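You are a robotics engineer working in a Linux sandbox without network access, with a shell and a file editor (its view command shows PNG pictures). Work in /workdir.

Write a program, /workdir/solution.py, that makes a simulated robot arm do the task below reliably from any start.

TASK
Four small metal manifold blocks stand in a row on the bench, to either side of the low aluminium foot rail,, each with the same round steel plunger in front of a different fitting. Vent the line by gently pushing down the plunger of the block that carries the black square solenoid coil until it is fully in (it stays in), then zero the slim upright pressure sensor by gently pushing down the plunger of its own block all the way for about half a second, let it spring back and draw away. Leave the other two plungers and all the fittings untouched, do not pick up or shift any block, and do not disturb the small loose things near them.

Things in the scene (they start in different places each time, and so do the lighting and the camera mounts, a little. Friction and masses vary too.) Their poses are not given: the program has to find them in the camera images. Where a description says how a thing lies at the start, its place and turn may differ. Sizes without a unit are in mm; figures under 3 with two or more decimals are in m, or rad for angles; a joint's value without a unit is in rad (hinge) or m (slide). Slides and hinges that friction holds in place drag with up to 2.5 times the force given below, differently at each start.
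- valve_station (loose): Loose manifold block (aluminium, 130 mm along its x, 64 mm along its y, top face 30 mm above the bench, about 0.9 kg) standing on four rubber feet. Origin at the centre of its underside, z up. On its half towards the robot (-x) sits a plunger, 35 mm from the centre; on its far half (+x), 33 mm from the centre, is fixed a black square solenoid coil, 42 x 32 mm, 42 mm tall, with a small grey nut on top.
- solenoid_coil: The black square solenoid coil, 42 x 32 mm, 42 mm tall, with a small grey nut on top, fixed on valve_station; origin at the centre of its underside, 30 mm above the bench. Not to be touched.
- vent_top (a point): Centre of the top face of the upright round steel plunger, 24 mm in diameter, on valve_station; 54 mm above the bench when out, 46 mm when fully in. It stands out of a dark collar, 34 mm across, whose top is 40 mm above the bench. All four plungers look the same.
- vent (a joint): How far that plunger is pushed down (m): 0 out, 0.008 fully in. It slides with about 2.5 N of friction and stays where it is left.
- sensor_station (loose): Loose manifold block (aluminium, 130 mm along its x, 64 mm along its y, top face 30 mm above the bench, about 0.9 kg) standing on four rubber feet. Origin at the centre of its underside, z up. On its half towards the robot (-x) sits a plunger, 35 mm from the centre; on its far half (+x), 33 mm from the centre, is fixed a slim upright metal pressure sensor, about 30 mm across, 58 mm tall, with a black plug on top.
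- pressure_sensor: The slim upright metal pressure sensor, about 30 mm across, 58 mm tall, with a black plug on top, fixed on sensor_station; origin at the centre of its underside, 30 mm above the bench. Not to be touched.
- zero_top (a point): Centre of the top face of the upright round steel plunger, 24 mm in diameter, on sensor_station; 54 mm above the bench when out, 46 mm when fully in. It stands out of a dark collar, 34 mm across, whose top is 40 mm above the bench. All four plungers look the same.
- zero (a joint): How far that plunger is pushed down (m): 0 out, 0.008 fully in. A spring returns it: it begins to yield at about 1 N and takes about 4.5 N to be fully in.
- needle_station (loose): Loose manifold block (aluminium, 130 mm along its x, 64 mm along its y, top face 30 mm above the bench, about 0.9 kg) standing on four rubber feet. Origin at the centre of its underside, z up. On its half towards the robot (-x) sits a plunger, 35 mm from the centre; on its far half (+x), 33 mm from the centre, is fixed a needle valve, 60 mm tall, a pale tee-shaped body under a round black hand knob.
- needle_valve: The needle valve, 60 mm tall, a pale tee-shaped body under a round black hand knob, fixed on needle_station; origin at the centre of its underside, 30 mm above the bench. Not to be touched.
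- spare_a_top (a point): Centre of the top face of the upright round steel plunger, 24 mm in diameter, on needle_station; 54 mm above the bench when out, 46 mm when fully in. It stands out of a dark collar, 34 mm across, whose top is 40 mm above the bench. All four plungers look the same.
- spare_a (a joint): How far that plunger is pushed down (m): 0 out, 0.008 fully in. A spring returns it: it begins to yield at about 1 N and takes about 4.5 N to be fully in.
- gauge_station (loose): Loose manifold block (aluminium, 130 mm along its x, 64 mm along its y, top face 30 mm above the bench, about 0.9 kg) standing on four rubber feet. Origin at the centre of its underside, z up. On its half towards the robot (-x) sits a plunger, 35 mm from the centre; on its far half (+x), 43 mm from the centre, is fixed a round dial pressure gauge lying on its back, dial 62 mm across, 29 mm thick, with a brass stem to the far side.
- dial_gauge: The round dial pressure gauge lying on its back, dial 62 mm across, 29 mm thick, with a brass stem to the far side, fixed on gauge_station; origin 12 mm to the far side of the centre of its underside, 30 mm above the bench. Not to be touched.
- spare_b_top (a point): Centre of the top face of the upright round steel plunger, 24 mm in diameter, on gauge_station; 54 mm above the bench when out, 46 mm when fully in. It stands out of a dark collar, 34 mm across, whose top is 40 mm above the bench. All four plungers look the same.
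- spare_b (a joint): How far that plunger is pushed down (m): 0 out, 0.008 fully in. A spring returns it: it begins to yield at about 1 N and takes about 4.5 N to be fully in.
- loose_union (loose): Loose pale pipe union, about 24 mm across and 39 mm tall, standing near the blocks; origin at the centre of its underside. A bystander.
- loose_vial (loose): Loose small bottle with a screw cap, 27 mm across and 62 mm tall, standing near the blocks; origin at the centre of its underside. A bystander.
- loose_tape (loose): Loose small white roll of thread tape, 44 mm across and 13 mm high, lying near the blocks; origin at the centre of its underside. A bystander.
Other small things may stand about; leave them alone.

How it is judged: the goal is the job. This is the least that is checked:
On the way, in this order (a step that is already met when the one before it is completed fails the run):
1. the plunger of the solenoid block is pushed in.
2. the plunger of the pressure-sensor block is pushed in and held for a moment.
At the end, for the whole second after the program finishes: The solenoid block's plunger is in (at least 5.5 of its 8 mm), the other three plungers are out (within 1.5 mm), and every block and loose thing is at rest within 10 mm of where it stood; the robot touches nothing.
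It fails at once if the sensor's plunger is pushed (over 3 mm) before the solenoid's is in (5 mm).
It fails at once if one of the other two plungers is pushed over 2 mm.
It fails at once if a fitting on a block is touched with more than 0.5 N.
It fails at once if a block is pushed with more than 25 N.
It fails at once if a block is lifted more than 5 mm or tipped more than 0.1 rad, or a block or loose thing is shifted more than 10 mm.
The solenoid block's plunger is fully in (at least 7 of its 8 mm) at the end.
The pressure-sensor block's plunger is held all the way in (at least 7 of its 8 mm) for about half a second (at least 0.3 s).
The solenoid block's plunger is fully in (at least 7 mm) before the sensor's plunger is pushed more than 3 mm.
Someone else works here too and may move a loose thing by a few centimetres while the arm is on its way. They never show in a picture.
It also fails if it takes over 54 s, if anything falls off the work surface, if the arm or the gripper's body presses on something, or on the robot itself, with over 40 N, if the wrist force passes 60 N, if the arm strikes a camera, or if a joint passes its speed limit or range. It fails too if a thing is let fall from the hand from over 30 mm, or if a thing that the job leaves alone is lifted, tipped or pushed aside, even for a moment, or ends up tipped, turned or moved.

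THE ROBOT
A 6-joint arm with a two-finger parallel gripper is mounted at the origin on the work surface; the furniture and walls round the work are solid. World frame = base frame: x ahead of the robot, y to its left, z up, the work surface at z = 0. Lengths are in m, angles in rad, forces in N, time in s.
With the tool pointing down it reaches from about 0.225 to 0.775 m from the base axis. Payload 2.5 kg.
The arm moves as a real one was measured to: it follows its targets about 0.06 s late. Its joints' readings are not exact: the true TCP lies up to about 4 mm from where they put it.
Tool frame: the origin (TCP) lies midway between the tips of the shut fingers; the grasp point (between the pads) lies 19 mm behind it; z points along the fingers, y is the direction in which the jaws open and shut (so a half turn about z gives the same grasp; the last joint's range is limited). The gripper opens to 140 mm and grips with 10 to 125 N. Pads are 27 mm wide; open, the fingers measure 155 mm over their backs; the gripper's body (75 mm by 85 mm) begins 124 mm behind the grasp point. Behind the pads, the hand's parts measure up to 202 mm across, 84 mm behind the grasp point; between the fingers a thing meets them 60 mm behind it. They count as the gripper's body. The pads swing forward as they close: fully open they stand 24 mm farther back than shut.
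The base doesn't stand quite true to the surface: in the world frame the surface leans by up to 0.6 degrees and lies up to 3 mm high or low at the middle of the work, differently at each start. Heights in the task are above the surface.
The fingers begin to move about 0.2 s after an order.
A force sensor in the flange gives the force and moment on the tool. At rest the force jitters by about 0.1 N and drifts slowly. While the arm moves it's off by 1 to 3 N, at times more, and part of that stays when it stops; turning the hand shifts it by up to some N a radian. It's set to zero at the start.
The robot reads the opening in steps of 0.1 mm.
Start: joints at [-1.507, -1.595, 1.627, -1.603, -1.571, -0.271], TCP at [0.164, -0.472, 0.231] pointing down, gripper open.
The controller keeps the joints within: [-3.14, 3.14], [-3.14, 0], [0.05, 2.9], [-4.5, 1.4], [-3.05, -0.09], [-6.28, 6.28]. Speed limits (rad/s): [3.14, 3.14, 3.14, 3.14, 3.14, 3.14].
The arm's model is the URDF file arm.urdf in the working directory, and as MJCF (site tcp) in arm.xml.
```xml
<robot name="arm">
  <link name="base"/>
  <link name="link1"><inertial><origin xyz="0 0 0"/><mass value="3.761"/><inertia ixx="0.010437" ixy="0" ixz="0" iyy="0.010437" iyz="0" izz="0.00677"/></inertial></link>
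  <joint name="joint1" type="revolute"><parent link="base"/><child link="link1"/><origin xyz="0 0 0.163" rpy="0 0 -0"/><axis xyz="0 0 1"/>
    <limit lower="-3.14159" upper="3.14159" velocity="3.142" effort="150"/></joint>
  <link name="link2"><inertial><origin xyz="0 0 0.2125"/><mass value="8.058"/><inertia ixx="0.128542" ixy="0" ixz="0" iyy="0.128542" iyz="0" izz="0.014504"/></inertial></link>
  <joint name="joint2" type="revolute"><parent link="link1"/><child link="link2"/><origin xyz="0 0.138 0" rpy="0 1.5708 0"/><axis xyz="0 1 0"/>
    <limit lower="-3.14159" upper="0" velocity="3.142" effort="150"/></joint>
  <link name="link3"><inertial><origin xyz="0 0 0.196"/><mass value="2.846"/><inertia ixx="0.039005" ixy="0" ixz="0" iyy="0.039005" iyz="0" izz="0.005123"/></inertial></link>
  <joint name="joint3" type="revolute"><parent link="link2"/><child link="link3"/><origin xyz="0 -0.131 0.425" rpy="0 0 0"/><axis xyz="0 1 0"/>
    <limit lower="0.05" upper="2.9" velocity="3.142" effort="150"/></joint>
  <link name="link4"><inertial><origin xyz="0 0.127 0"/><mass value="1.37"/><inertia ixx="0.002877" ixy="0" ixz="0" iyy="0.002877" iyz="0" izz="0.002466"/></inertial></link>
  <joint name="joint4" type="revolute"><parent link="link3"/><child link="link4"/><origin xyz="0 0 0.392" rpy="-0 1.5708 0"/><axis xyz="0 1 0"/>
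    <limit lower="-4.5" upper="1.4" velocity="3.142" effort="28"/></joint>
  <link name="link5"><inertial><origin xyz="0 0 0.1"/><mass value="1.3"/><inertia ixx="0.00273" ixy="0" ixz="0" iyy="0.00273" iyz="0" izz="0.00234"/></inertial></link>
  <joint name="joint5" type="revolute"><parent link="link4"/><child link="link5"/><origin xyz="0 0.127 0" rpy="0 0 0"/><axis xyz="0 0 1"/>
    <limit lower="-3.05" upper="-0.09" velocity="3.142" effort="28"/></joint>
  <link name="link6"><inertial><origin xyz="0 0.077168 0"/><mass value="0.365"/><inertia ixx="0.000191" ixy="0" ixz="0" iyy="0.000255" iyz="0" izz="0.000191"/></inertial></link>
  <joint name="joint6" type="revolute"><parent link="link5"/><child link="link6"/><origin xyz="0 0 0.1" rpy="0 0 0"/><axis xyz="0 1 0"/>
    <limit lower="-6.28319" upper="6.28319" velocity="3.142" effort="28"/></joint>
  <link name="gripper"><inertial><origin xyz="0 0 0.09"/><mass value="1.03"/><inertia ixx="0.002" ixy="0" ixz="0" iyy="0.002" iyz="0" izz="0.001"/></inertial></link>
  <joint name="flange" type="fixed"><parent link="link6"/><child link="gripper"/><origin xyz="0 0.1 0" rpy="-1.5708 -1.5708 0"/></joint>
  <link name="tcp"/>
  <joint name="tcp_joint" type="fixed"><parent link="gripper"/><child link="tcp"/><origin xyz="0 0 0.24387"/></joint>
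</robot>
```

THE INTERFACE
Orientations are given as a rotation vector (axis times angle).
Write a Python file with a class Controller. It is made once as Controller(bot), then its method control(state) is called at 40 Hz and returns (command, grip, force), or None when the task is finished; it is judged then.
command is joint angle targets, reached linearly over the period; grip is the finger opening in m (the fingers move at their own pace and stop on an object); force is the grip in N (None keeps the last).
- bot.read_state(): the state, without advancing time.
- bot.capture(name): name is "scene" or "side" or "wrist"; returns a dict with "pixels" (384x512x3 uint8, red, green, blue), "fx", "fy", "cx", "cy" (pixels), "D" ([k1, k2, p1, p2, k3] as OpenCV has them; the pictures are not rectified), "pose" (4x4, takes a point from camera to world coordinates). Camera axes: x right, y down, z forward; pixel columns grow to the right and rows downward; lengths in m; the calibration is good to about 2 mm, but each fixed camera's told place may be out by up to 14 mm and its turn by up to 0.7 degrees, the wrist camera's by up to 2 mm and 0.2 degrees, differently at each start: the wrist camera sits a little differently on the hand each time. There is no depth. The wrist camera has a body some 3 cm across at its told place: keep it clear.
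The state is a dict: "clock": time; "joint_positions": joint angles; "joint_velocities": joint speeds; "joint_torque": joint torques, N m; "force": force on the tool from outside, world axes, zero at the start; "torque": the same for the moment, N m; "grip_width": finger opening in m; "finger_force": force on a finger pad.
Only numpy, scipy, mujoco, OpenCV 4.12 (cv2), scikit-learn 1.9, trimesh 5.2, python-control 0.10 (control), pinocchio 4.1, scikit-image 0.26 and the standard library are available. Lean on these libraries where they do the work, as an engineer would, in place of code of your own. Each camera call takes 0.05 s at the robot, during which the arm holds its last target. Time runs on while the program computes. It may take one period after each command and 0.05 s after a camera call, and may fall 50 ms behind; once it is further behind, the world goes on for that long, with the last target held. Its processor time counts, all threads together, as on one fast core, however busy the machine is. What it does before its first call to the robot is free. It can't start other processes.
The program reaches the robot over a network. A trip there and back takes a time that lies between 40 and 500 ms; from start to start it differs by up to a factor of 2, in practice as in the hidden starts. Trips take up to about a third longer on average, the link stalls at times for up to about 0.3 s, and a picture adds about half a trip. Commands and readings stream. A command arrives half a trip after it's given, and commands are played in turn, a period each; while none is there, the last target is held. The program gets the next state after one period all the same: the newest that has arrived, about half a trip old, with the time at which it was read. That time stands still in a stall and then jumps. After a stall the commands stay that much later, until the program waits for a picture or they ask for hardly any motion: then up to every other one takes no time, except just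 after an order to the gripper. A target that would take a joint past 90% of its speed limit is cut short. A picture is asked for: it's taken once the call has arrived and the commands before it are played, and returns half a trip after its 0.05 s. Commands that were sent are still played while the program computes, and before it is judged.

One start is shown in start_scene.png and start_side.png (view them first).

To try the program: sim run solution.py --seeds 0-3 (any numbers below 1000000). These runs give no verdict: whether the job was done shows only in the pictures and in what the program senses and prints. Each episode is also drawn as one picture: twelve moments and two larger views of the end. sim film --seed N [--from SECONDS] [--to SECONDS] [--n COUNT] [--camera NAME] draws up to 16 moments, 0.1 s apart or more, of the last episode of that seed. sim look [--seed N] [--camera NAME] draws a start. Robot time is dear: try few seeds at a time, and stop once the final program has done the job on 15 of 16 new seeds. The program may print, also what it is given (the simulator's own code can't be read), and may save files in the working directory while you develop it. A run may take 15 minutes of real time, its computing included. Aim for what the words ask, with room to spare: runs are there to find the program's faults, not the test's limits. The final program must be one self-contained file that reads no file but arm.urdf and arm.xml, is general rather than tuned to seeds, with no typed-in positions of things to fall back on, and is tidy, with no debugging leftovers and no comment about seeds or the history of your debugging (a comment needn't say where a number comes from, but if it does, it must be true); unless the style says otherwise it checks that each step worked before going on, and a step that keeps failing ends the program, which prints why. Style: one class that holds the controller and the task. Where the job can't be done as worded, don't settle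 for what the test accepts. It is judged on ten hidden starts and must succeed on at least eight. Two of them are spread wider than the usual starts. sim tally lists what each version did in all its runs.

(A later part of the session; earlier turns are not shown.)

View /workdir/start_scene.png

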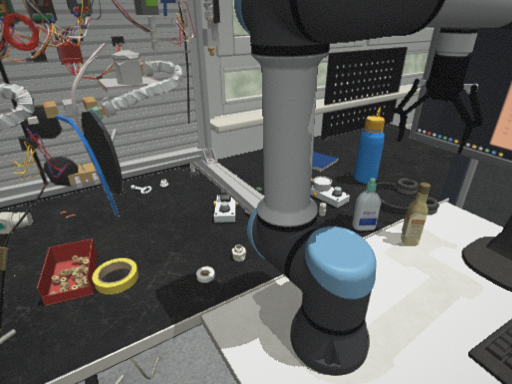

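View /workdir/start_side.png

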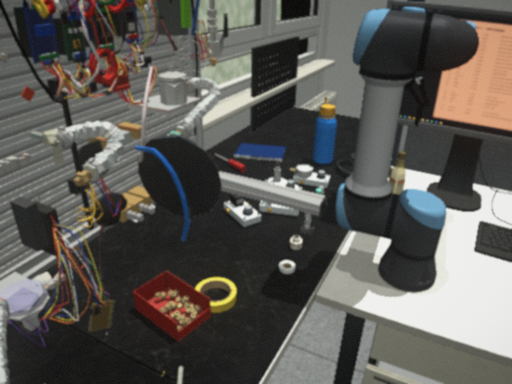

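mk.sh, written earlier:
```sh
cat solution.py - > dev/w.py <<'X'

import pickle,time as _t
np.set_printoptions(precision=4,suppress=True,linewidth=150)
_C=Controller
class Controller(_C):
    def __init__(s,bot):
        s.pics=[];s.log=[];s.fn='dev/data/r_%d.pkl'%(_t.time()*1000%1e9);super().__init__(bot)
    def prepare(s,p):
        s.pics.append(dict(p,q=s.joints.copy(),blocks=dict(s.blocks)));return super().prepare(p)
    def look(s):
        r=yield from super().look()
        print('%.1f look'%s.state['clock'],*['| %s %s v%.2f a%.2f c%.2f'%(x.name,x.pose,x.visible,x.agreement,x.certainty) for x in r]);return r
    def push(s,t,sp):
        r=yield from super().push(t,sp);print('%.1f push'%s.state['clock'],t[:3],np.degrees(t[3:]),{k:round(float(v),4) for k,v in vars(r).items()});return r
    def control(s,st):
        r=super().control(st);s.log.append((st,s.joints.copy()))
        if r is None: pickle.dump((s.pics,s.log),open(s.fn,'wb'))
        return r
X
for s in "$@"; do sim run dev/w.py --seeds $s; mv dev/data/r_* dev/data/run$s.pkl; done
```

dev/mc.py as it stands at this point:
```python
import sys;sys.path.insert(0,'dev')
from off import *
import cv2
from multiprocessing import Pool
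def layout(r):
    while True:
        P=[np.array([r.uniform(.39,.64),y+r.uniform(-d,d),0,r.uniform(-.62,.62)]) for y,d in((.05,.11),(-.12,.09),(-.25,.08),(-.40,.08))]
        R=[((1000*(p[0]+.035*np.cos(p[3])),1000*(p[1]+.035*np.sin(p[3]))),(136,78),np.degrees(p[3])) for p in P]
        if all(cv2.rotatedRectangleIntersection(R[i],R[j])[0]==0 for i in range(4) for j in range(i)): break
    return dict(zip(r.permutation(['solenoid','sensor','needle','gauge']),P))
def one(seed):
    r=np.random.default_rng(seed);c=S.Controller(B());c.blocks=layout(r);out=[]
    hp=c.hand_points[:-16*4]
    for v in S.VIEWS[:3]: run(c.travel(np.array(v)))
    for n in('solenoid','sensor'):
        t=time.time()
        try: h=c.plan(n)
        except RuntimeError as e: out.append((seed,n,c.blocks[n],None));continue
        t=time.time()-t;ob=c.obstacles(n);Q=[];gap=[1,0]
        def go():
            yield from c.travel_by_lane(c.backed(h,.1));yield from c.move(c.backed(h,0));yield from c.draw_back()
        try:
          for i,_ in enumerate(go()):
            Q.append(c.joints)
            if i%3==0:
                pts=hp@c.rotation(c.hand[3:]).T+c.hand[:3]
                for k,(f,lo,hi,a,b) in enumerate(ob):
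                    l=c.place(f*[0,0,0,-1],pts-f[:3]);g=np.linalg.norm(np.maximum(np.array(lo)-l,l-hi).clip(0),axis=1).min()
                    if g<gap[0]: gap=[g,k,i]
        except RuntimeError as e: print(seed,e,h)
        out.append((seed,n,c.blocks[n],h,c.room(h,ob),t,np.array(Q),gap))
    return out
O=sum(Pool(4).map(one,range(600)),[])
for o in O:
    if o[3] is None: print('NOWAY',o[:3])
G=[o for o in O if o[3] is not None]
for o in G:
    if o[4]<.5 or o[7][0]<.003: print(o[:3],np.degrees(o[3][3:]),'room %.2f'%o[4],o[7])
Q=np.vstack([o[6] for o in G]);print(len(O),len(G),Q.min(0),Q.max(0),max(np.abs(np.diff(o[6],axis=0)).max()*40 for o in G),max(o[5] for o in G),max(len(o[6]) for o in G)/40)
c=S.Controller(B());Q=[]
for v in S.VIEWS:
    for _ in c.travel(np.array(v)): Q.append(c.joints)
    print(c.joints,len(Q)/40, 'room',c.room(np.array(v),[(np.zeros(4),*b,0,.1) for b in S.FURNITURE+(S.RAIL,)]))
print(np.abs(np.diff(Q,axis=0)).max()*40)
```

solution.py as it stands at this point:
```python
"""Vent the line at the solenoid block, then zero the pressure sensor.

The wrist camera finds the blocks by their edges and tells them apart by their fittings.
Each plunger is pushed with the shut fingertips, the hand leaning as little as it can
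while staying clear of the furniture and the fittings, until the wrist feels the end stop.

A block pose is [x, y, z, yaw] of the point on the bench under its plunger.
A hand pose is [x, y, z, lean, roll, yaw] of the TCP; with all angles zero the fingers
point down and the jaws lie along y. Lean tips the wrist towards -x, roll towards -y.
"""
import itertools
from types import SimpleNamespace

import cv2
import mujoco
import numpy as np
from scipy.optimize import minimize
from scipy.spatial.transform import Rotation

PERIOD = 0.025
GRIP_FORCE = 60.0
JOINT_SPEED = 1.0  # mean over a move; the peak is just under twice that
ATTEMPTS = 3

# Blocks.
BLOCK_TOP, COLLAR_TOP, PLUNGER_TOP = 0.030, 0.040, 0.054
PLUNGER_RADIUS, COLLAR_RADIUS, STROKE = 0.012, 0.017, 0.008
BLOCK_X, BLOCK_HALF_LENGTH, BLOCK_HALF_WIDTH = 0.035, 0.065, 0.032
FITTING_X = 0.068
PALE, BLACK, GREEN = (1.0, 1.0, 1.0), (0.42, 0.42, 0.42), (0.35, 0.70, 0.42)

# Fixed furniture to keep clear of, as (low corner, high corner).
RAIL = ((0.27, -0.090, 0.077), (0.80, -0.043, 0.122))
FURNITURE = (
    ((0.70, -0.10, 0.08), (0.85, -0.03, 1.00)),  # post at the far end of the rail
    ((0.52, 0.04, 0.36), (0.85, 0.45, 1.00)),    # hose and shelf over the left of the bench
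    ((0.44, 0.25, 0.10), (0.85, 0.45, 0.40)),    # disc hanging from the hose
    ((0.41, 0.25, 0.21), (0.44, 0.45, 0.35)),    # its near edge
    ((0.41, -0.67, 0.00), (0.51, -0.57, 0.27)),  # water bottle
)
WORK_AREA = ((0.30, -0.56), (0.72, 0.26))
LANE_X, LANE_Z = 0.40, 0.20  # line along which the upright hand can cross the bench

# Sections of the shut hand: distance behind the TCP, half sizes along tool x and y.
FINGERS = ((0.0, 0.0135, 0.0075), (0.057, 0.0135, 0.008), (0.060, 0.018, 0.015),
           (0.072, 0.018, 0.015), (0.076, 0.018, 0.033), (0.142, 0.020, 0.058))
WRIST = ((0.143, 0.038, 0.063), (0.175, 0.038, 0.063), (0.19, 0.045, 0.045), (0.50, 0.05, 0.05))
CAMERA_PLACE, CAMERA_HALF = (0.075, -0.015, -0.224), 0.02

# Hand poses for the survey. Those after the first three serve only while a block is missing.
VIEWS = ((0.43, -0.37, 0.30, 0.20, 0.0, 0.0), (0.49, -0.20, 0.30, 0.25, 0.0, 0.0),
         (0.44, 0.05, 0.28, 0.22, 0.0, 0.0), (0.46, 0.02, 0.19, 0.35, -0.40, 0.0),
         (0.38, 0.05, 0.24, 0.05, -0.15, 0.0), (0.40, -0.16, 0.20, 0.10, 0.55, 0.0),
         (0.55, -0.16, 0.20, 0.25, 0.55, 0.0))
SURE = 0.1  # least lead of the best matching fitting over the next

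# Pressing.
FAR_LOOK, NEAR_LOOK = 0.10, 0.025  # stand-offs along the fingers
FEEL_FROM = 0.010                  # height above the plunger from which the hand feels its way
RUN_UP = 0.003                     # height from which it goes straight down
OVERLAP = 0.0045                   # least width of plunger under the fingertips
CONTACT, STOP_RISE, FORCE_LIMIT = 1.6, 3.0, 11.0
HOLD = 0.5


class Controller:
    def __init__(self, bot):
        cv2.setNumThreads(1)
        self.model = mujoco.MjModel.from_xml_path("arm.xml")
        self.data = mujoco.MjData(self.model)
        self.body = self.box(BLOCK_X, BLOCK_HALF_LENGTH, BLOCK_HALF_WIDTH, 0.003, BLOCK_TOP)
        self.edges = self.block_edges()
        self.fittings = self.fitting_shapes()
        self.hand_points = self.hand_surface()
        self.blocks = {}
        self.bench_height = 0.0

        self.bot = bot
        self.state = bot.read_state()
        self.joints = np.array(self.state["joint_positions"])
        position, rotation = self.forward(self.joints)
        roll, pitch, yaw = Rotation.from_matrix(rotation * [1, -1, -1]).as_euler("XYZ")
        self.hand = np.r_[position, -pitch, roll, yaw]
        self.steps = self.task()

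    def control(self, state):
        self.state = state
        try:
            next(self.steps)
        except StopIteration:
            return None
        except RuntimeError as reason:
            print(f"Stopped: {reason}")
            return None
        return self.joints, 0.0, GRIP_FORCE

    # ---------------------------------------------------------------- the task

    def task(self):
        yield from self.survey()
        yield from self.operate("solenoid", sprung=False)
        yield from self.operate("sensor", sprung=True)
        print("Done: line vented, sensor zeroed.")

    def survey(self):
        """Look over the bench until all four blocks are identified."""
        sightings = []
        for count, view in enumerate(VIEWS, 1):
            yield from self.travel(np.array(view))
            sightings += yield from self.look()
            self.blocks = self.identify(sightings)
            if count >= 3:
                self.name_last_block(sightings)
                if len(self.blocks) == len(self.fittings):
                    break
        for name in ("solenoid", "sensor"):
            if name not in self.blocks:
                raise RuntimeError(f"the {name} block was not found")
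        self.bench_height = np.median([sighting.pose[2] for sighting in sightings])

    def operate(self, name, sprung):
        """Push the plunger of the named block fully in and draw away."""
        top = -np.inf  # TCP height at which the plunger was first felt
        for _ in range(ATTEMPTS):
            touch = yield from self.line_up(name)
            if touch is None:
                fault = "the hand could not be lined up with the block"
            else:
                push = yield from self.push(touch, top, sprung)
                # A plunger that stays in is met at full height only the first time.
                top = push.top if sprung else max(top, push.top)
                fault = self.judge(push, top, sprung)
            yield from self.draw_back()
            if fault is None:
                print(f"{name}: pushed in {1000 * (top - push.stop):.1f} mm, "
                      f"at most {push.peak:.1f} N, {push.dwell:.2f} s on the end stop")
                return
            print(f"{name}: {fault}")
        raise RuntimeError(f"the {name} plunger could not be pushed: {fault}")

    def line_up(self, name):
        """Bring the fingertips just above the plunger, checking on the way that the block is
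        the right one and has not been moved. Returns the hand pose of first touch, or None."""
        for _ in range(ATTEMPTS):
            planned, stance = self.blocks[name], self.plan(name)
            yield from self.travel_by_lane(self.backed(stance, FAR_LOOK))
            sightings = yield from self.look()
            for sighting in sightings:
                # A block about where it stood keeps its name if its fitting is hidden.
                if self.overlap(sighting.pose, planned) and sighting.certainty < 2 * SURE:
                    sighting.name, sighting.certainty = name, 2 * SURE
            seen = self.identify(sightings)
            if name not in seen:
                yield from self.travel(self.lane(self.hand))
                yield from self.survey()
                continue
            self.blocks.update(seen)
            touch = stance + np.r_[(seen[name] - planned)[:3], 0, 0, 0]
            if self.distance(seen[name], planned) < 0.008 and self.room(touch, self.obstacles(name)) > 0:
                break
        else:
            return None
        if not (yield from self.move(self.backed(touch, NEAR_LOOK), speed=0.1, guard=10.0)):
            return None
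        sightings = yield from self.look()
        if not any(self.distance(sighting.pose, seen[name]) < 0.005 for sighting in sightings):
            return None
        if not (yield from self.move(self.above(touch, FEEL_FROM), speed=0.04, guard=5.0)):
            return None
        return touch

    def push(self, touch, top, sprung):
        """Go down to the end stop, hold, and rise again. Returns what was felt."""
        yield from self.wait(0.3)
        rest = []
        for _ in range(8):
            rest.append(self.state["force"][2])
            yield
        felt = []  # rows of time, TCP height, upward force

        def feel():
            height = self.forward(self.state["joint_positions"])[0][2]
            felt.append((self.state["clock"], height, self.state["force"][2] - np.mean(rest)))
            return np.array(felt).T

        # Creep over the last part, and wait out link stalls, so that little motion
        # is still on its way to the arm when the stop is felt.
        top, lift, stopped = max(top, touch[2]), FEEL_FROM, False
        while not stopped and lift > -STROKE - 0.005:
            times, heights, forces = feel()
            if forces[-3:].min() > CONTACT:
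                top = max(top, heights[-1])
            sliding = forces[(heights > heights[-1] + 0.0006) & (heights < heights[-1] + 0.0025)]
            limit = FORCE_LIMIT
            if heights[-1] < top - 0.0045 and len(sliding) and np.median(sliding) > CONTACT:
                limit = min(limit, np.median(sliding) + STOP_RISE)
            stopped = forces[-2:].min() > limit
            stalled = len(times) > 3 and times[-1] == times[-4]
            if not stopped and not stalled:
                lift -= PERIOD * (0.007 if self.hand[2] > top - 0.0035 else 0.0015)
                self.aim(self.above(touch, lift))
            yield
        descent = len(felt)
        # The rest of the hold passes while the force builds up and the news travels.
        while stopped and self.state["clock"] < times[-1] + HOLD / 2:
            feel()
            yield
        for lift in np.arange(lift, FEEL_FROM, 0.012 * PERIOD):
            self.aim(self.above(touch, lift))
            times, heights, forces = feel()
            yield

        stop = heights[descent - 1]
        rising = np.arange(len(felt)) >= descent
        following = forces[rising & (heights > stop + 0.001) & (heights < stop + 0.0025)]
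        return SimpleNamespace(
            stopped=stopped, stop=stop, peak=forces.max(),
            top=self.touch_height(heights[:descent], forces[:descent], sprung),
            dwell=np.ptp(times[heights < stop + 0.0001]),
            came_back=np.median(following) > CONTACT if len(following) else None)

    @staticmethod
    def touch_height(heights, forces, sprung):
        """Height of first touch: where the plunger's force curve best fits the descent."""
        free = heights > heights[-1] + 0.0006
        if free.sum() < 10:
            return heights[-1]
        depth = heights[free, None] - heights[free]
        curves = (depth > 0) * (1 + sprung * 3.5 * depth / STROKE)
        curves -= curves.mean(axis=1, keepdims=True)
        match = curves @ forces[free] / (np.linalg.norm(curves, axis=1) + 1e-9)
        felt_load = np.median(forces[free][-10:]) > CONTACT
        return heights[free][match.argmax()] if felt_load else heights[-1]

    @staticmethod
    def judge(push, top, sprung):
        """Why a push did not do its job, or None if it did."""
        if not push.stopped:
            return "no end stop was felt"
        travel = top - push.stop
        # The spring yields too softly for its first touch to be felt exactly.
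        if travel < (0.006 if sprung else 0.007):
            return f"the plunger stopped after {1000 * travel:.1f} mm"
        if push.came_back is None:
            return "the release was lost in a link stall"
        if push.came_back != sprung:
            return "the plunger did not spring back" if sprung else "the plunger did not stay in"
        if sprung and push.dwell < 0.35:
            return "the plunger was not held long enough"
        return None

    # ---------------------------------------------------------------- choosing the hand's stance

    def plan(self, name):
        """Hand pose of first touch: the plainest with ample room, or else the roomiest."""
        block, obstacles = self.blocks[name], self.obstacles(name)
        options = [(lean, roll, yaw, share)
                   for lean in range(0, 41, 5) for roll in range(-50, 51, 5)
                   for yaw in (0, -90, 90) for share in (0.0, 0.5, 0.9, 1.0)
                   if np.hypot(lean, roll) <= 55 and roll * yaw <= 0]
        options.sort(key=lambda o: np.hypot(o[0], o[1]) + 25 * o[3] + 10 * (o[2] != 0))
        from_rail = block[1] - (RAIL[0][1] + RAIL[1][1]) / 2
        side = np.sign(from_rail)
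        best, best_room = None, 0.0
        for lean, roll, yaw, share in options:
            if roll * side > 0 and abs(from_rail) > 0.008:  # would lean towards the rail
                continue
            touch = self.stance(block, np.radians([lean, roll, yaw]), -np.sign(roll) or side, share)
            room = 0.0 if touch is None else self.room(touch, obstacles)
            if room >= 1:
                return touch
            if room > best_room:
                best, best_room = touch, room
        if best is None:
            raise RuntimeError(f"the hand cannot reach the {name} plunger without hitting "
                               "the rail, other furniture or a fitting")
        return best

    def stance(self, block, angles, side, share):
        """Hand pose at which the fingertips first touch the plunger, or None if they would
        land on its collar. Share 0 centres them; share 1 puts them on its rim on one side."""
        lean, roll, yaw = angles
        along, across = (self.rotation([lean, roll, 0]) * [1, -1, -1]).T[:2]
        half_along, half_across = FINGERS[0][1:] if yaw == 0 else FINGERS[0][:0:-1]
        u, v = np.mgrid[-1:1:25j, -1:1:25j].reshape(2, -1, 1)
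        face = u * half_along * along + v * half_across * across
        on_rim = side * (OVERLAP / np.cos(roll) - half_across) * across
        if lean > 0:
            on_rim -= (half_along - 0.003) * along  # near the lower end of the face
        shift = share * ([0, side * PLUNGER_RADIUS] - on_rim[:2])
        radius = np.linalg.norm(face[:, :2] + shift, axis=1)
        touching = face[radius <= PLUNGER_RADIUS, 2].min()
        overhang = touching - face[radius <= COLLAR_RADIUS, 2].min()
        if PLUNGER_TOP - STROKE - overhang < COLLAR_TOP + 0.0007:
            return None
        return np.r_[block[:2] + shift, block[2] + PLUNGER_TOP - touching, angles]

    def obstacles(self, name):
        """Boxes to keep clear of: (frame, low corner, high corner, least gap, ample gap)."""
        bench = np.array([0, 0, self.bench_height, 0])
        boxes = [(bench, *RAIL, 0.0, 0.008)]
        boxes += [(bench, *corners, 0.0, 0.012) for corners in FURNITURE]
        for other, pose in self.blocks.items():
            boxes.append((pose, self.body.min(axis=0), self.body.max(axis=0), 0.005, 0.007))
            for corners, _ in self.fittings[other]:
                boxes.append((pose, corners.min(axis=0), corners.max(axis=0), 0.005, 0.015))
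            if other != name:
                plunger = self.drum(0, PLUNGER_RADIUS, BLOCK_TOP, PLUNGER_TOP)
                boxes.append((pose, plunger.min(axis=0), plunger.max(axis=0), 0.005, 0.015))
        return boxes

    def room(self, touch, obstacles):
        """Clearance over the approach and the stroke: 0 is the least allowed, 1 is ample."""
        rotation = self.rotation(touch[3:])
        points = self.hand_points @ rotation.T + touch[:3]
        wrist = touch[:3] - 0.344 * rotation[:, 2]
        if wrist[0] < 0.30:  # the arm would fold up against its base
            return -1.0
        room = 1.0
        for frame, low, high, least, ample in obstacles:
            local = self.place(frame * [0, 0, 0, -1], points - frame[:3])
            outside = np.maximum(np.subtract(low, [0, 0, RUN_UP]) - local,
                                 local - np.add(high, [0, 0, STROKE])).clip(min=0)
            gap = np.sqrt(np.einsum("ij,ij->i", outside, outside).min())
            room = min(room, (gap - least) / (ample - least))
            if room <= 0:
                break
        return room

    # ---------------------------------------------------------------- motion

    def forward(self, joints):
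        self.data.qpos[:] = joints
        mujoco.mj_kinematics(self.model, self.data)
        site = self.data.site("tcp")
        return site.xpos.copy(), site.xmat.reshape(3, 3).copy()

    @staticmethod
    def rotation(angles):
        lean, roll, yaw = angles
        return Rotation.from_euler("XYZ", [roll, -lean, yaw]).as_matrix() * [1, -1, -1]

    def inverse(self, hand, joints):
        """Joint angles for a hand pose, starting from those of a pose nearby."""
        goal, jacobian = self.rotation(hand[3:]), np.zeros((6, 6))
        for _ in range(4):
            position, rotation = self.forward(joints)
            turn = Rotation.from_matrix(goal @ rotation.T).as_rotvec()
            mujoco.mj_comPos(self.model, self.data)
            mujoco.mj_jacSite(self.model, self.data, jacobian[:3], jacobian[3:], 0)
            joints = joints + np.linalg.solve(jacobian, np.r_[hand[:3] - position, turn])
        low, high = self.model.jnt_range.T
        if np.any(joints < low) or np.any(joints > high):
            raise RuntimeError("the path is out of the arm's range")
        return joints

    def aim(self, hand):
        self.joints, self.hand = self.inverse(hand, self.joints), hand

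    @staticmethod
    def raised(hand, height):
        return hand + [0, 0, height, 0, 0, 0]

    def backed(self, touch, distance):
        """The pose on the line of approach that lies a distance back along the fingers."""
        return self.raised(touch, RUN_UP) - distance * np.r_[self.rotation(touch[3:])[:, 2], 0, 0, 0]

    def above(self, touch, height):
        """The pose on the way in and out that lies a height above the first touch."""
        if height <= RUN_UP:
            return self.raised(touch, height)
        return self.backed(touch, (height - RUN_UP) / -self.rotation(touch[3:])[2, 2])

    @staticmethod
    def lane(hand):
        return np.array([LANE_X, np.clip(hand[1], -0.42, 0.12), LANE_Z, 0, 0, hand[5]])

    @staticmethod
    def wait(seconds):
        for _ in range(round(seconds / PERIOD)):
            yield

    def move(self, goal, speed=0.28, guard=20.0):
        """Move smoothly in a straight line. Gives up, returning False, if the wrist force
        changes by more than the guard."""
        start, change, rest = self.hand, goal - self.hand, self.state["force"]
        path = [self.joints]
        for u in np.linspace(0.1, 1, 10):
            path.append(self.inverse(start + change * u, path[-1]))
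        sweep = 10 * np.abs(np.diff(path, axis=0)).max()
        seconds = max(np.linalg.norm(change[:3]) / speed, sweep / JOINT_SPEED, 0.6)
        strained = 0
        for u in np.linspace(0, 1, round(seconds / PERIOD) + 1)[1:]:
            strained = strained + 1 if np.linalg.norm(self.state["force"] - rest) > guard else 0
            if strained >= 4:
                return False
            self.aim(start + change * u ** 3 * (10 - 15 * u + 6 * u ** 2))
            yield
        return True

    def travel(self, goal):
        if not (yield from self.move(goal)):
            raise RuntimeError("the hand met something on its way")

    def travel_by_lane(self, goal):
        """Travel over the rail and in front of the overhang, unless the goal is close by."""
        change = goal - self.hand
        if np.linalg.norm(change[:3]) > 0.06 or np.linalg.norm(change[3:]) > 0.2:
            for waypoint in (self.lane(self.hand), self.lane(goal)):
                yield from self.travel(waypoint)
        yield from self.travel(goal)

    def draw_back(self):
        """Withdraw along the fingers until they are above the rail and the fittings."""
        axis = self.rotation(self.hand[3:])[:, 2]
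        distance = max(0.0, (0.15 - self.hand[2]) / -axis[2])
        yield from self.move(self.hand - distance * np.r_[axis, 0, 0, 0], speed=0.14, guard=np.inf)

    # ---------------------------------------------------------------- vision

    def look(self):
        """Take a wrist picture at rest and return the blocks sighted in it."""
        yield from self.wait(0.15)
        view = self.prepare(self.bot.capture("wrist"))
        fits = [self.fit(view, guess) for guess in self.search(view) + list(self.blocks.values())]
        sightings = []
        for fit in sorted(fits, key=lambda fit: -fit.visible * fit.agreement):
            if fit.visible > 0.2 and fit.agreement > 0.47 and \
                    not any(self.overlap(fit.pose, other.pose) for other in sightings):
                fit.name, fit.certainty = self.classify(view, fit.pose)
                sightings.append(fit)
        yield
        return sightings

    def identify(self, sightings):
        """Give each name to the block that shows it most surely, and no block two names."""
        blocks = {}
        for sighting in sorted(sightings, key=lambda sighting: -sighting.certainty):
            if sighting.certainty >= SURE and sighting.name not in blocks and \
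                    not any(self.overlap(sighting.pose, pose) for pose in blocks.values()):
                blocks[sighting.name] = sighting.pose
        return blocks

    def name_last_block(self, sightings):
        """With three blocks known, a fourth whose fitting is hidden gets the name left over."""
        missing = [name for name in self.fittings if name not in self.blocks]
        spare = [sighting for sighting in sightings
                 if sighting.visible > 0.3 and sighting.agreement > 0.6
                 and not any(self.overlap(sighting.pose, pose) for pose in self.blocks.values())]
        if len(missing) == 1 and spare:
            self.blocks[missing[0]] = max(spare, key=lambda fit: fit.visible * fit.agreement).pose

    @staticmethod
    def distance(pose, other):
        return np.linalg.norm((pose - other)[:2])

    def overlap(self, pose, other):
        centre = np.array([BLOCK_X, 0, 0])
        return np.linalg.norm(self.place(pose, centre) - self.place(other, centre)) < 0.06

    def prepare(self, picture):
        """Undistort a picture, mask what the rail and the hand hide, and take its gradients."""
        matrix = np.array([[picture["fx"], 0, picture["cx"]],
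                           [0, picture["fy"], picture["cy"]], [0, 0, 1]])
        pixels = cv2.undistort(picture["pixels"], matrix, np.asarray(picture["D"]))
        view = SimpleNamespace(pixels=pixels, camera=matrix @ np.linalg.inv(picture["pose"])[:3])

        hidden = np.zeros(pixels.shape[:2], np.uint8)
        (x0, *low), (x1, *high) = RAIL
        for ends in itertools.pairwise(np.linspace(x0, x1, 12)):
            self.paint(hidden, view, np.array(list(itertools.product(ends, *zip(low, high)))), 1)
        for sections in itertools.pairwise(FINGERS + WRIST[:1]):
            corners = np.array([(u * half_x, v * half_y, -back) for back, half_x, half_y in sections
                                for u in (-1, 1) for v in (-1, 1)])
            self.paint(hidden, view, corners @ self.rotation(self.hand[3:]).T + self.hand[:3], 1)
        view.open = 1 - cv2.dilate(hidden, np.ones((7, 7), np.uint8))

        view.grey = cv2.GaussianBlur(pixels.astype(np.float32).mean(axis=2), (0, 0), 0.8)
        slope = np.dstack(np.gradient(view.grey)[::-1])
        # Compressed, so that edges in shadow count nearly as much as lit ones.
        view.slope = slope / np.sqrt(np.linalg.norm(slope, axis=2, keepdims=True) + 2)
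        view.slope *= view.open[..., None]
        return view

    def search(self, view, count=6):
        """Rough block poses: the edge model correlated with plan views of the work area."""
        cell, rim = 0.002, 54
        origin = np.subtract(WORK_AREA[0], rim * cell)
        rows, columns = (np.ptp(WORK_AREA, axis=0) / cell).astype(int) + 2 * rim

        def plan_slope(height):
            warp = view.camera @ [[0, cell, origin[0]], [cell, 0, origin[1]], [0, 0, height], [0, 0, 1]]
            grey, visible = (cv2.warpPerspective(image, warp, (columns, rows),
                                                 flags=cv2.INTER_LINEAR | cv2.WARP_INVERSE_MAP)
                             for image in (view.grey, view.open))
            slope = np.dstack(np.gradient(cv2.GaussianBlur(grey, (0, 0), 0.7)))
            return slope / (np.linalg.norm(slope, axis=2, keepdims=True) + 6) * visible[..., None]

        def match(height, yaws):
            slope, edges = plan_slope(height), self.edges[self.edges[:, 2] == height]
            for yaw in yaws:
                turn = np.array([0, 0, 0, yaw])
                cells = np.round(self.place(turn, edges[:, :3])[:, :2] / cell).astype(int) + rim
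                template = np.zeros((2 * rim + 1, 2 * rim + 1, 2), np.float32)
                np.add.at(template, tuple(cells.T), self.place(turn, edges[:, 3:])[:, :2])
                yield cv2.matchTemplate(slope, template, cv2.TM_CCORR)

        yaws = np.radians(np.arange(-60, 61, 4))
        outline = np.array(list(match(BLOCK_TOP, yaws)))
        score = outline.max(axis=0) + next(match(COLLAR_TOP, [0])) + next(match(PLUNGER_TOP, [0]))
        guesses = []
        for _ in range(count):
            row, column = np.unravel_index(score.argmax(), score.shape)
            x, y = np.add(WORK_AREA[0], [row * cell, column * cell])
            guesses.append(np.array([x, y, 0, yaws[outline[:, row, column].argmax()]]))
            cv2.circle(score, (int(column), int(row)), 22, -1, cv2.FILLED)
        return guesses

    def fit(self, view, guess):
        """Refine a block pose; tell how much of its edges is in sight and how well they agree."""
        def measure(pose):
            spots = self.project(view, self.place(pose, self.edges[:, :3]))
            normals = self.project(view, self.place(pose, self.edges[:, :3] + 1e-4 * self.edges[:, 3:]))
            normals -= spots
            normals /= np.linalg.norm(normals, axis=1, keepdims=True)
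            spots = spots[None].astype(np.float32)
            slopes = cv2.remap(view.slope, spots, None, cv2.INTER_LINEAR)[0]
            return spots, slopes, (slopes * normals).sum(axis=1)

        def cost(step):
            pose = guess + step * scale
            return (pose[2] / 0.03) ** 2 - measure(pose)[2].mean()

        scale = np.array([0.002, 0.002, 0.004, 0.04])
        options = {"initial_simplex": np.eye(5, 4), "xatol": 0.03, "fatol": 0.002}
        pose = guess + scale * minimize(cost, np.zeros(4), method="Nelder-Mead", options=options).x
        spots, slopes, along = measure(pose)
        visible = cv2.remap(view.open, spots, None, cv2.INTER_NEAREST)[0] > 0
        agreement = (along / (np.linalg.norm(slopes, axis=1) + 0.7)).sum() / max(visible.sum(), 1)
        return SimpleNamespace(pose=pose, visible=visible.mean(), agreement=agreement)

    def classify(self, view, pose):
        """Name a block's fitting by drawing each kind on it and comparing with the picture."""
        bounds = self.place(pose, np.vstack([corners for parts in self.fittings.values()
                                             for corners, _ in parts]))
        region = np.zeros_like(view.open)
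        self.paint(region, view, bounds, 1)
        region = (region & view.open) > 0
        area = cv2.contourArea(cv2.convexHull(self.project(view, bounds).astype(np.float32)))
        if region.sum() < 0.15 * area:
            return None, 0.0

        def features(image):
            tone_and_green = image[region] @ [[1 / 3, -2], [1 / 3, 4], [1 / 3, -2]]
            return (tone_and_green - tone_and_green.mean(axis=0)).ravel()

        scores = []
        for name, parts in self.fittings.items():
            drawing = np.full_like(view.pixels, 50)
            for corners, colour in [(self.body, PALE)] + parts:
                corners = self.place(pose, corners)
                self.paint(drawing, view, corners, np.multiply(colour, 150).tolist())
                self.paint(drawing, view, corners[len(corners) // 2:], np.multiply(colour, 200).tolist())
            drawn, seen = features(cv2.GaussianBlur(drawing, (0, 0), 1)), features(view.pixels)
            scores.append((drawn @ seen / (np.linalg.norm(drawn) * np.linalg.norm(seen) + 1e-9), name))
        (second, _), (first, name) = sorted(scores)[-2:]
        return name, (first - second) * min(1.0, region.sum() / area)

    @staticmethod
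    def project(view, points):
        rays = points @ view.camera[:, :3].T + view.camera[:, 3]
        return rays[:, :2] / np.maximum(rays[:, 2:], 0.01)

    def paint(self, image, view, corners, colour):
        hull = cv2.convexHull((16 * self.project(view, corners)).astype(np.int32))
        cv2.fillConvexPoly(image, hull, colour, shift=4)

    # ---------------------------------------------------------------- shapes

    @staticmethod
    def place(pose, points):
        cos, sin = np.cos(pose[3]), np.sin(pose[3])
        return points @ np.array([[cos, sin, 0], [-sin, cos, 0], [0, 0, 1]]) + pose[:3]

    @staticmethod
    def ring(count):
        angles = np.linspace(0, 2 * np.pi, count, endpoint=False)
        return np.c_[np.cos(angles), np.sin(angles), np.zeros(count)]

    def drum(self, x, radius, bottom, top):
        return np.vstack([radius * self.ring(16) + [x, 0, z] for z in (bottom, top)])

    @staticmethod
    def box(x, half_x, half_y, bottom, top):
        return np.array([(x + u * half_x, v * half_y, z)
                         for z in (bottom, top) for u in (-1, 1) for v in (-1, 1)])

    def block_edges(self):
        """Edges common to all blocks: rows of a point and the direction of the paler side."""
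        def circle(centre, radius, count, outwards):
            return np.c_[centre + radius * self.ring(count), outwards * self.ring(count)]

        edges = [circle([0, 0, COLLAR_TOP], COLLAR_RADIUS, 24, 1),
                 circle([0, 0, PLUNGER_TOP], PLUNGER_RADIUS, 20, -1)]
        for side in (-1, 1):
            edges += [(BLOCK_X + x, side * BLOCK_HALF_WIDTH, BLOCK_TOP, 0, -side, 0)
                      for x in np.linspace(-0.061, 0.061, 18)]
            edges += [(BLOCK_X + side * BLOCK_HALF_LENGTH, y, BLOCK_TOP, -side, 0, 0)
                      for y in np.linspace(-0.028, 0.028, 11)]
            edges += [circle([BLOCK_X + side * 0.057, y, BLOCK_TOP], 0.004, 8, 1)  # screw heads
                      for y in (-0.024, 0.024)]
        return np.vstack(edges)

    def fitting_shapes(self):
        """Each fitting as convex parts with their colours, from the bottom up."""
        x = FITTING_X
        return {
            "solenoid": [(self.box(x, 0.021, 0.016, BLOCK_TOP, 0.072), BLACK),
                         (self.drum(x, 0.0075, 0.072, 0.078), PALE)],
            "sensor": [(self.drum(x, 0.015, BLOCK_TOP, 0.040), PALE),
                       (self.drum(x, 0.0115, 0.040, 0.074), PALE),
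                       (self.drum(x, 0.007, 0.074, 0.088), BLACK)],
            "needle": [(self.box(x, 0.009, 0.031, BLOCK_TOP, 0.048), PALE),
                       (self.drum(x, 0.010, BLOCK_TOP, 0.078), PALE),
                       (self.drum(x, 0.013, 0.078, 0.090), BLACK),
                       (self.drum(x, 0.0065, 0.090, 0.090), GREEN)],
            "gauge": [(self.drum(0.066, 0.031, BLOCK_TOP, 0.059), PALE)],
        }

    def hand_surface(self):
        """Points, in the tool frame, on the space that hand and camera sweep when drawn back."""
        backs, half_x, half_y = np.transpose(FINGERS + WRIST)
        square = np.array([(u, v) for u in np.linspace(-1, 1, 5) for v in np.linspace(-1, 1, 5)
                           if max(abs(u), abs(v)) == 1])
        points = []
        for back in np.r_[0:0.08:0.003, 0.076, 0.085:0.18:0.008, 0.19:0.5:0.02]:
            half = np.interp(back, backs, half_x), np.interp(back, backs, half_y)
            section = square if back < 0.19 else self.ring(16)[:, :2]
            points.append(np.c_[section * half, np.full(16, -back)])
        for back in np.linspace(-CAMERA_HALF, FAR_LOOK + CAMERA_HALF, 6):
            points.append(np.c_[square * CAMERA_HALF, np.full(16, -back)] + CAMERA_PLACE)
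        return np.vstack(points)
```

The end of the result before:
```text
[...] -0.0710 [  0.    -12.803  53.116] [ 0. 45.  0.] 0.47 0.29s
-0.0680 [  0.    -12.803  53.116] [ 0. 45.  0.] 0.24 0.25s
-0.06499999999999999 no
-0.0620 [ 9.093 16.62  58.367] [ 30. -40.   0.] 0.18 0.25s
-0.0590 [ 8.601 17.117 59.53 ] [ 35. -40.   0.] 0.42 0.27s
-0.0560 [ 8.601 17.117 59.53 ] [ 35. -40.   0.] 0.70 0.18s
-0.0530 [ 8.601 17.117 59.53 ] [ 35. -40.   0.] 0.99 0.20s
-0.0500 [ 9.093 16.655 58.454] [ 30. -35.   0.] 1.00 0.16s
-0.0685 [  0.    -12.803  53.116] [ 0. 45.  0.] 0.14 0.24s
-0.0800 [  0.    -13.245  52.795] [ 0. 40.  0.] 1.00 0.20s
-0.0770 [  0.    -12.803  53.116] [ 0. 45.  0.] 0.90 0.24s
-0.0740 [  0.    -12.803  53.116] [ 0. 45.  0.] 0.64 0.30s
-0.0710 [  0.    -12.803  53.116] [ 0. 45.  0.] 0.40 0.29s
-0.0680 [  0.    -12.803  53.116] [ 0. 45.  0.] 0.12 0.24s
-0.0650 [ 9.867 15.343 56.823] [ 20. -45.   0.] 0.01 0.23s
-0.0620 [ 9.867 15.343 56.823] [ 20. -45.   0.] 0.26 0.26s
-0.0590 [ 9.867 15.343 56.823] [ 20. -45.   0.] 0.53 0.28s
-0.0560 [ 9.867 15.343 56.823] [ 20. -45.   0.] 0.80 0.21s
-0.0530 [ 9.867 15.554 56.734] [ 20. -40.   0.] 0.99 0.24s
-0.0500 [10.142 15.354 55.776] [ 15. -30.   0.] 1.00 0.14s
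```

```bash
cd /workdir; python - <<'E'
s=open('solution.py').read()
def rep(a,b):
    global s
    assert s.count(a)==1,a
    s=s.replace(a,b)
a=s.index('    def draw_back(');b=s.index('    # ---------------------------------------------------------------- vision')
s=s[:a]+'''    def draw_back(self, touch):
        """Withdraw the way the hand came in."""
        yield from self.move(self.backed(touch, FAR_LOOK), speed=0.14, guard=np.inf)

'''+s[b:]
rep('''                fault = self.judge(push, top, sprung)
            yield from self.draw_back()
''','''                fault = self.judge(push, top, sprung)
                yield from self.draw_back(touch)
''')
a=s.index('        if not (yield from self.move(self.backed(touch, NEAR_LOOK)');b=s.index('    def push(')
s=s[:a]+'''        if (yield from self.move(self.backed(touch, NEAR_LOOK), speed=0.1, guard=10.0)):
            sightings = yield from self.look()
            unmoved = any(self.distance(sighting.pose, seen[name]) < 0.005 for sighting in sightings)
            if unmoved and (yield from self.move(self.above(touch, FEEL_FROM), speed=0.04, guard=5.0)):
                return touch
        yield from self.draw_back(touch)
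        return None

'''+s[b:]
open('solution.py','w').write(s)
m=open('dev/mc.py').read()
m=m.replace("hp=c.hand_points[:-16*4]","hp=c.hand_points[:-16*4];hp=hp[hp[:,2]>-.41]").replace("c.draw_back()","c.draw_back(h)").replace("if o[4]<.5 or o[7][0]<.003","if o[7][0]<.008 and o[7][1]!=0 and (o[7][1]<6 or o[7][0]<.005) or o[7][0]<.006*o[4]-.001")
open('dev/mc.py','w').write(m)
E
OMP_NUM_THREADS=1 python dev/mc.py | head -40
```

```text
NOWAY (207, 'sensor', array([ 0.534, -0.064,  0.   , -0.025]))
NOWAY (319, 'sensor', array([ 0.545, -0.064,  0.   ,  0.432]))
NOWAY (433, 'solenoid', array([ 0.59 , -0.065,  0.   , -0.586]))
NOWAY (485, 'solenoid', array([ 0.537, -0.065,  0.   , -0.171]))
(35, 'sensor', array([ 0.635,  0.019,  0.   , -0.619])) [40.  0.  0.] room 1.00 [np.float64(0.006348865707870601), 2, 183]
(57, 'solenoid', array([ 0.615, -0.056,  0.   ,  0.311])) [ 35. -40.   0.] room 0.64 [np.float64(0.0048053011624502595), 2, 90]
(57, 'sensor', array([ 0.408, -0.207,  0.   ,  0.591])) [0. 0. 0.] room 1.00 [np.float64(0.004127394060258157), 2, 33]
(60, 'solenoid', array([ 0.638, -0.055,  0.   ,  0.063])) [ 30. -35.   0.] room 0.68 [np.float64(0.0), 2, 72]
(60, 'sensor', array([ 0.471, -0.054,  0.   , -0.552])) [ 20. -45.   0.] room 0.95 [np.float64(0.0), 2, 18]
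(75, 'sensor', array([ 0.638, -0.062,  0.   ,  0.426])) [ 35. -40.   0.] room 0.02 [np.float64(0.0), 2, 93]
(201, 'sensor', array([ 0.638,  0.058,  0.   , -0.014])) [40.  0.  0.] room 1.00 [np.float64(0.004089451269029319), 2, 135]
(222, 'solenoid', array([ 0.607, -0.049,  0.   , -0.521])) [ 30. -35.   0.] room 1.00 [np.float64(0.0), 2, 78]
(222, 'sensor', array([0.484, 0.095, 0.   , 0.276])) [  5.   0. -90.] room 1.00 [np.float64(0.0), 2, 18]
(257, 'solenoid', array([ 0.625, -0.039,  0.   , -0.192])) [ 35. -35.   0.] room 1.00 [np.float64(0.0), 2, 90]
(257, 'sensor', array([ 0.402, -0.414,  0.   , -0.072])) [0. 0. 0.] room 1.00 [np.float64(0.0), 2, 27]
(280, 'sensor', array([ 0.395, -0.429,  0.   ,  0.186])) [0. 0. 0.] room 1.00 [np.float64(0.007094066825962864), 2, 27]
(309, 'solenoid', array([0.634, 0.134, 0.   , 0.401])) [40.  0.  0.] room 1.00 [np.float64(0.00731304915560237), 2, 159]
(393, 'solenoid', array([ 0.634,  0.024,  0.   , -0.038])) [40.  0.  0.] room 1.00 [np.float64(0.007260890917933062), 2, 153]
(436, 'sensor', array([ 0.62 , -0.039,  0.   ,  0.602])) [ 35. -30.   0.] room 1.00 [np.float64(0.0006398919645996815), 2, 126]
(439, 'sensor', array([0.633, 0.062, 0.   , 0.526])) [40.  0.  0.] room 1.00 [np.float64(0.007706331678772801), 2, 126]
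(452, 'solenoid', array([ 0.621, -0.055,  0.   ,  0.073])) [ 30. -35.   0.] room 0.66 [np.float64(0.0), 2, 75]
(452, 'sensor', array([ 0.573, -0.341,  0.   , -0.393])) [0. 0. 0.] room 1.00 [np.float64(0.0), 2, 18]
(501, 'solenoid', array([ 0.639,  0.081,  0.   , -0.101])) [ 40. -20.   0.] room 1.00 [np.float64(0.006454571490833172), 2, 96]
(518, 'solenoid', array([ 0.586, -0.054,  0.   ,  0.033])) [ 30. -40.   0.] room 0.77 [np.float64(0.004859895580216077), 2, 84]
(518, 'sensor', array([ 0.528, -0.177,  0.   , -0.46 ])) [0. 0. 0.] room 1.00 [np.float64(0.004859895580216069), 2, 27]
(554, 'solenoid', array([ 0.638,  0.034,  0.   , -0.528])) [40.  0.  0.] room 1.00 [np.float64(0.00450928723093289), 2, 162]
(554, 'sensor', array([ 0.537, -0.239,  0.   ,  0.507])) [0. 0. 0.] room 1.00 [np.float64(0.004993311046458725), 2, 0]
(566, 'sensor', array([ 0.633,  0.119,  0.   , -0.401])) [40.  0.  0.] room 1.00 [np.float64(0.007533732958346642), 2, 171]
1200 1196 [-1.089 -1.92   0.757 -3.392 -2.407 -1.946] [ 0.371 -0.807  2.477 -1.137 -0.842  1.63 ] 1.8920127358103134 0.2965238094329834 6.2
[-1.059 -1.547  1.446 -1.569 -1.397 -1.05 ] 1.05 room 1.0
[-0.76  -1.707  1.628 -1.675 -1.4   -0.744] 1.7 room 1.0
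[-0.236 -1.92   1.838 -1.703 -1.52  -0.231] 2.625 room 0.31808585422089863
[ 0.034 -1.857  2.165 -2.243 -1.958 -0.11 ] 3.225 room 0.4071074500041111
[-0.091 -1.906  1.883 -1.613 -1.715 -0.1  ] 3.95 room 0.5531447579369658
[-1.019 -1.568  1.707 -1.279 -1.205 -1.072] 5.225 room 0.9618864397385516
[-0.859 -1.394  1.577 -1.491 -1.026 -0.862] 5.825 room 0.9422333086219539
1.6572562938065438
```

```bash
cd /workdir; python - <<'E'
s=open('solution.py').read()
a='''        return np.array([LANE_X, np.clip(hand[1], -0.42, 0.12), LANE_Z, 0, 0, hand[5]])'''
assert a in s
s=s.replace(a,'''        """The place on the lane beside a pose; part of the lean keeps the camera off the hose."""
        return np.array([LANE_X, np.clip(hand[1], -0.42, 0.12), LANE_Z, 0.4 * hand[3], 0, hand[5]])''')
s=s.replace("# line along which the upright hand can cross","# line along which the hand can cross")
open('solution.py','w').write(s)
E
OMP_NUM_THREADS=1 python dev/mc.py | head -n -8;  bash dev/mk.sh 2011 2015 | grep -v -e '^1 run'
```

```text
NOWAY (207, 'sensor', array([ 0.534, -0.064,  0.   , -0.025]))
NOWAY (319, 'sensor', array([ 0.545, -0.064,  0.   ,  0.432]))
NOWAY (433, 'solenoid', array([ 0.59 , -0.065,  0.   , -0.586]))
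NOWAY (485, 'solenoid', array([ 0.537, -0.065,  0.   , -0.171]))
(35, 'sensor', array([ 0.635,  0.019,  0.   , -0.619])) [40.  0.  0.] room 1.00 [np.float64(0.006405603368751823), 2, 120]
(60, 'solenoid', array([ 0.638, -0.055,  0.   ,  0.063])) [ 30. -35.   0.] room 0.68 [np.float64(0.0), 2, 72]
(60, 'sensor', array([ 0.471, -0.054,  0.   , -0.552])) [ 20. -45.   0.] room 0.95 [np.float64(0.0), 2, 12]
(201, 'sensor', array([ 0.638,  0.058,  0.   , -0.014])) [40.  0.  0.] room 1.00 [np.float64(0.004158222835022522), 2, 159]
(222, 'solenoid', array([ 0.607, -0.049,  0.   , -0.521])) [ 30. -35.   0.] room 1.00 [np.float64(0.000153962955460496), 2, 78]
(222, 'sensor', array([0.484, 0.095, 0.   , 0.276])) [  5.   0. -90.] room 1.00 [np.float64(0.002544438338243582), 2, 12]
(309, 'solenoid', array([0.634, 0.134, 0.   , 0.401])) [40.  0.  0.] room 1.00 [np.float64(0.00731304915560237), 2, 138]
(393, 'solenoid', array([ 0.634,  0.024,  0.   , -0.038])) [40.  0.  0.] room 1.00 [np.float64(0.0074317742408950924), 2, 141]
(439, 'sensor', array([0.633, 0.062, 0.   , 0.526])) [40.  0.  0.] room 1.00 [np.float64(0.00794198456729172), 2, 144]
(452, 'solenoid', array([ 0.621, -0.055,  0.   ,  0.073])) [ 30. -35.   0.] room 0.66 [np.float64(0.0), 2, 72]
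(452, 'sensor', array([ 0.573, -0.341,  0.   , -0.393])) [0. 0. 0.] room 1.00 [np.float64(0.0), 2, 12]
(554, 'solenoid', array([ 0.638,  0.034,  0.   , -0.528])) [40.  0.  0.] room 1.00 [np.float64(0.004108135920683942), 2, 96]
(554, 'sensor', array([ 0.537, -0.239,  0.   ,  0.507])) [0. 0. 0.] room 1.00 [np.float64(0.005000865488267926), 2, 0]
(566, 'sensor', array([ 0.633,  0.119,  0.   , -0.401])) [40.  0.  0.] room 1.00 [np.float64(0.007533732958346642), 2, 156]
1200 1196 [-1.089 -2.096  0.757 -3.392 -2.407 -2.022] [ 0.371 -0.807  2.477 -1.137 -0.842  1.63 ] 1.894056634639103 0.3144958019256592 6.075
seed 2011: ran (40.23 s, 3.56 s of it while the program computed)
  peaks (forces smoothed over 0.04 s; joint_speed as a share of its limit): {'wrist_N': 12.3, 'joint_speed': 0.51}
  printed:
    1.6 look | solenoid [ 0.5298 -0.3248 -0.0005  0.108 ] v1.00 a0.84 c0.54 | needle [ 0.4404 -0.1296 -0.0013 -0.4182] v1.00 a0.73 c0.43 | gauge [ 0.6065 -0.2133 -0.0009  0.2367] v0.93 a0.65 c0.93 | sensor [ 0.5954 -0.0628 -0.0021  0.    ] v0.38 a0.84 c0.04
    2.9 look | solenoid [ 0.5294 -0.3231 -0.0007  0.1055] v1.00 a0.80 c0.57 | gauge [ 0.6057 -0.2112  0.0014  0.2386] v1.00 a0.75 c0.80 | needle [ 0.4401 -0.1279 -0.002  -0.4178] v0.46 a0.87 c0.60
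    4.5 look | gauge [ 0.6046 -0.2096  0.0007  0.2401] v1.00 a0.60 c0.96 | needle [ 0.4382 -0.1277 -0.0007 -0.4068] v0.63 a0.57 c0.45 | sensor [ 0.5943 -0.059  -0.0011 -0.0115] v0.37 a0.86 c0.03
    7.6 look | solenoid [ 0.5307 -0.3232 -0.0026  0.1055] v0.95 a0.85 c0.65 | gauge [ 0.6075 -0.2107 -0.0049  0.24  ] v0.84 a0.72 c0.72 | needle [ 0.4406 -0.1273 -0.0022 -0.4183] v0.51 a0.74 c0.60 | None [ 0.5961 -0.0611 -0.003   0.0042] v0.36 a0.77 c0.00
    9.0 look | solenoid [ 0.5306 -0.323  -0.0029  0.1065] v0.69 a0.86 c0.62 | gauge [ 0.6077 -0.2109 -0.0032  0.2353] v0.74 a0.70 c0.43 | needle [ 0.4409 -0.1273 -0.0012 -0.4206] v0.86 a0.58 c0.51
    16.8 push [ 0.5307 -0.3232  0.0514] [0. 0. 0.] {'stopped': 1.0, 'stop': 0.0457, 'peak': 11.7082, 'top': 0.0539, 'dwell': 0.6, 'came_back': 0.0}
    solenoid: pushed in 8.3 mm, at most 11.7 N, 0.60 s on the end stop
    18.7 look | solenoid [ 0.5309 -0.3233 -0.0046  0.1055] v0.94 a0.85 c0.67 | gauge [ 0.6074 -0.2109 -0.0048  0.2397] v0.84 a0.72 c0.72 | needle [ 0.4407 -0.1275 -0.0019 -0.4187] v0.51 a0.74 c0.61 | None [ 0.5961 -0.0615 -0.0024  0.0034] v0.36 a0.76 c0.00
    22.6 look | sensor [ 0.5957 -0.0574  0.0002 -0.0033] v0.54 a0.56 c0.04 | solenoid [ 0.5279 -0.3156  0.0006  0.0914] v0.31 a0.61 c0.43 | gauge [ 0.6067 -0.2117 -0.0013  0.2554] v0.22 a0.51 c0.21
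    23.9 look | sensor [ 0.6002 -0.0626 -0.0075 -0.0104] v0.37 a0.74 c0.04 | solenoid [ 0.5275 -0.3147  0.0014  0.0889] v0.27 a0.59 c0.34
    sensor: the hand could not be lined up with the block
    25.9 look | sensor [ 0.5948 -0.057   0.0012 -0.0044] v0.50 a0.52 c0.05 | solenoid [ 0.5273 -0.3153  0.0013  0.1043] v0.28 a0.60 c0.42
    27.3 look | sensor [ 0.5956 -0.0565 -0.0004 -0.0235] v0.34 a0.65 c0.04 | solenoid [ 0.5272 -0.3149  0.0014  0.0949] v0.23 a0.62 c0.10
    37.0 push [ 0.6034 -0.0399  0.0608] [ 35. -40.   0.] {'stopped': 1.0, 'stop': 0.0512, 'peak': 9.3872, 'top': 0.0608, 'dwell': 0.525, 'came_back': 1.0}
    sensor: pushed in 9.7 mm, at most 9.4 N, 0.53 s on the end stop
    38.9 look | sensor [ 0.5947 -0.0569  0.0014 -0.0042] v0.50 a0.53 c0.05 | solenoid [ 0.5275 -0.3161  0.0008  0.1026] v0.28 a0.60 c0.42
    Done: line vented, sensor zeroed.
seed 2011 drawn, picture: /workdir/pics/film_39_2011.png
seed 2015: ran (34.57 s, 2.83 s of it while the program computed)
  peaks (forces smoothed over 0.04 s; joint_speed as a share of its limit): {'wrist_N': 11.38, 'joint_speed': 0.53}
  printed:
    1.7 look | gauge [ 0.4256 -0.3367  0.0007 -0.0547] v0.94 a0.84 c0.44 | solenoid [ 0.4906 -0.2363  0.0002  0.1502] v1.00 a0.79 c0.52 | None [ 0.4856 -0.0716 -0.0035  0.5108] v0.37 a0.86 c0.00
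    3.0 look | needle [ 0.5659  0.1334 -0.0014  0.4068] v0.83 a0.66 c0.05 | solenoid [ 0.49   -0.2343 -0.001   0.1465] v0.58 a0.85 c0.56 | gauge [ 0.4241 -0.3346  0.0025 -0.0551] v0.36 a0.72 c0.81
    4.6 look | needle [0.5634 0.1354 0.     0.4067] v1.00 a0.77 c0.35 | solenoid [ 0.4876 -0.2329  0.0007  0.1507] v0.99 a0.63 c0.49 | sensor [ 0.482  -0.0684 -0.0008  0.5039] v0.33 a0.87 c0.23
    7.5 look | solenoid [ 0.4905 -0.2351 -0.0004  0.1513] v0.93 a0.85 c0.58 | gauge [ 0.4249 -0.3367 -0.0019 -0.0599] v0.47 a0.69 c0.86 | None [ 0.4883 -0.073   0.0004  0.399 ] v0.32 a0.82 c0.00
    8.9 look | solenoid [ 0.4903 -0.2353 -0.0017  0.1526] v0.70 a0.86 c0.58 | None [ 0.4854 -0.0713 -0.002   0.5076] v0.38 a0.79 c0.00 | gauge [ 0.4245 -0.3371  0.0005 -0.0406] v0.35 a0.56 c0.77
    16.9 push [ 0.4905 -0.2351  0.0536] [0. 0. 0.] {'stopped': 1.0, 'stop': 0.0463, 'peak': 11.6666, 'top': 0.0546, 'dwell': 0.6, 'came_back': 0.0}
    solenoid: pushed in 8.2 mm, at most 11.7 N, 0.60 s on the end stop
    18.9 look | solenoid [ 0.4907 -0.2351 -0.0027  0.152 ] v0.93 a0.83 c0.60 | gauge [ 0.4249 -0.3367 -0.002  -0.0588] v0.47 a0.69 c0.86 | None [ 0.4874 -0.072  -0.0026  0.3957] v0.34 a0.79 c0.00
    21.7 look | solenoid [ 0.4883 -0.2363 -0.0026  0.168 ] v0.75 a0.64 c0.56 | needle [ 0.5629  0.1323 -0.0046  0.3763] v0.87 a0.49 c0.10 | sensor [ 0.4824 -0.0709 -0.0037  0.5007] v0.51 a0.61 c0.07
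    23.1 look | needle [ 0.5632  0.133  -0.0051  0.3923] v0.73 a0.50 c0.10 | sensor [ 0.4825 -0.0706 -0.0032  0.4935] v0.35 a0.70 c0.07
    31.2 push [ 0.4824 -0.0837  0.0494] [ 0. 45.  0.] {'stopped': 1.0, 'stop': 0.0414, 'peak': 9.5851, 'top': 0.0492, 'dwell': 0.575, 'came_back': 1.0}
    sensor: pushed in 7.7 mm, at most 9.6 N, 0.57 s on the end stop
    33.2 look | solenoid [ 0.4884 -0.2362 -0.003   0.1698] v0.75 a0.64 c0.56 | needle [ 0.5629  0.1329 -0.0049  0.3787] v0.87 a0.50 c0.10 | sensor [ 0.4824 -0.0708 -0.0038  0.4951] v0.51 a0.60 c0.07
    Done: line vented, sensor zeroed.
seed 2015 drawn, picture: /workdir/pics/film_40_2015.png
```

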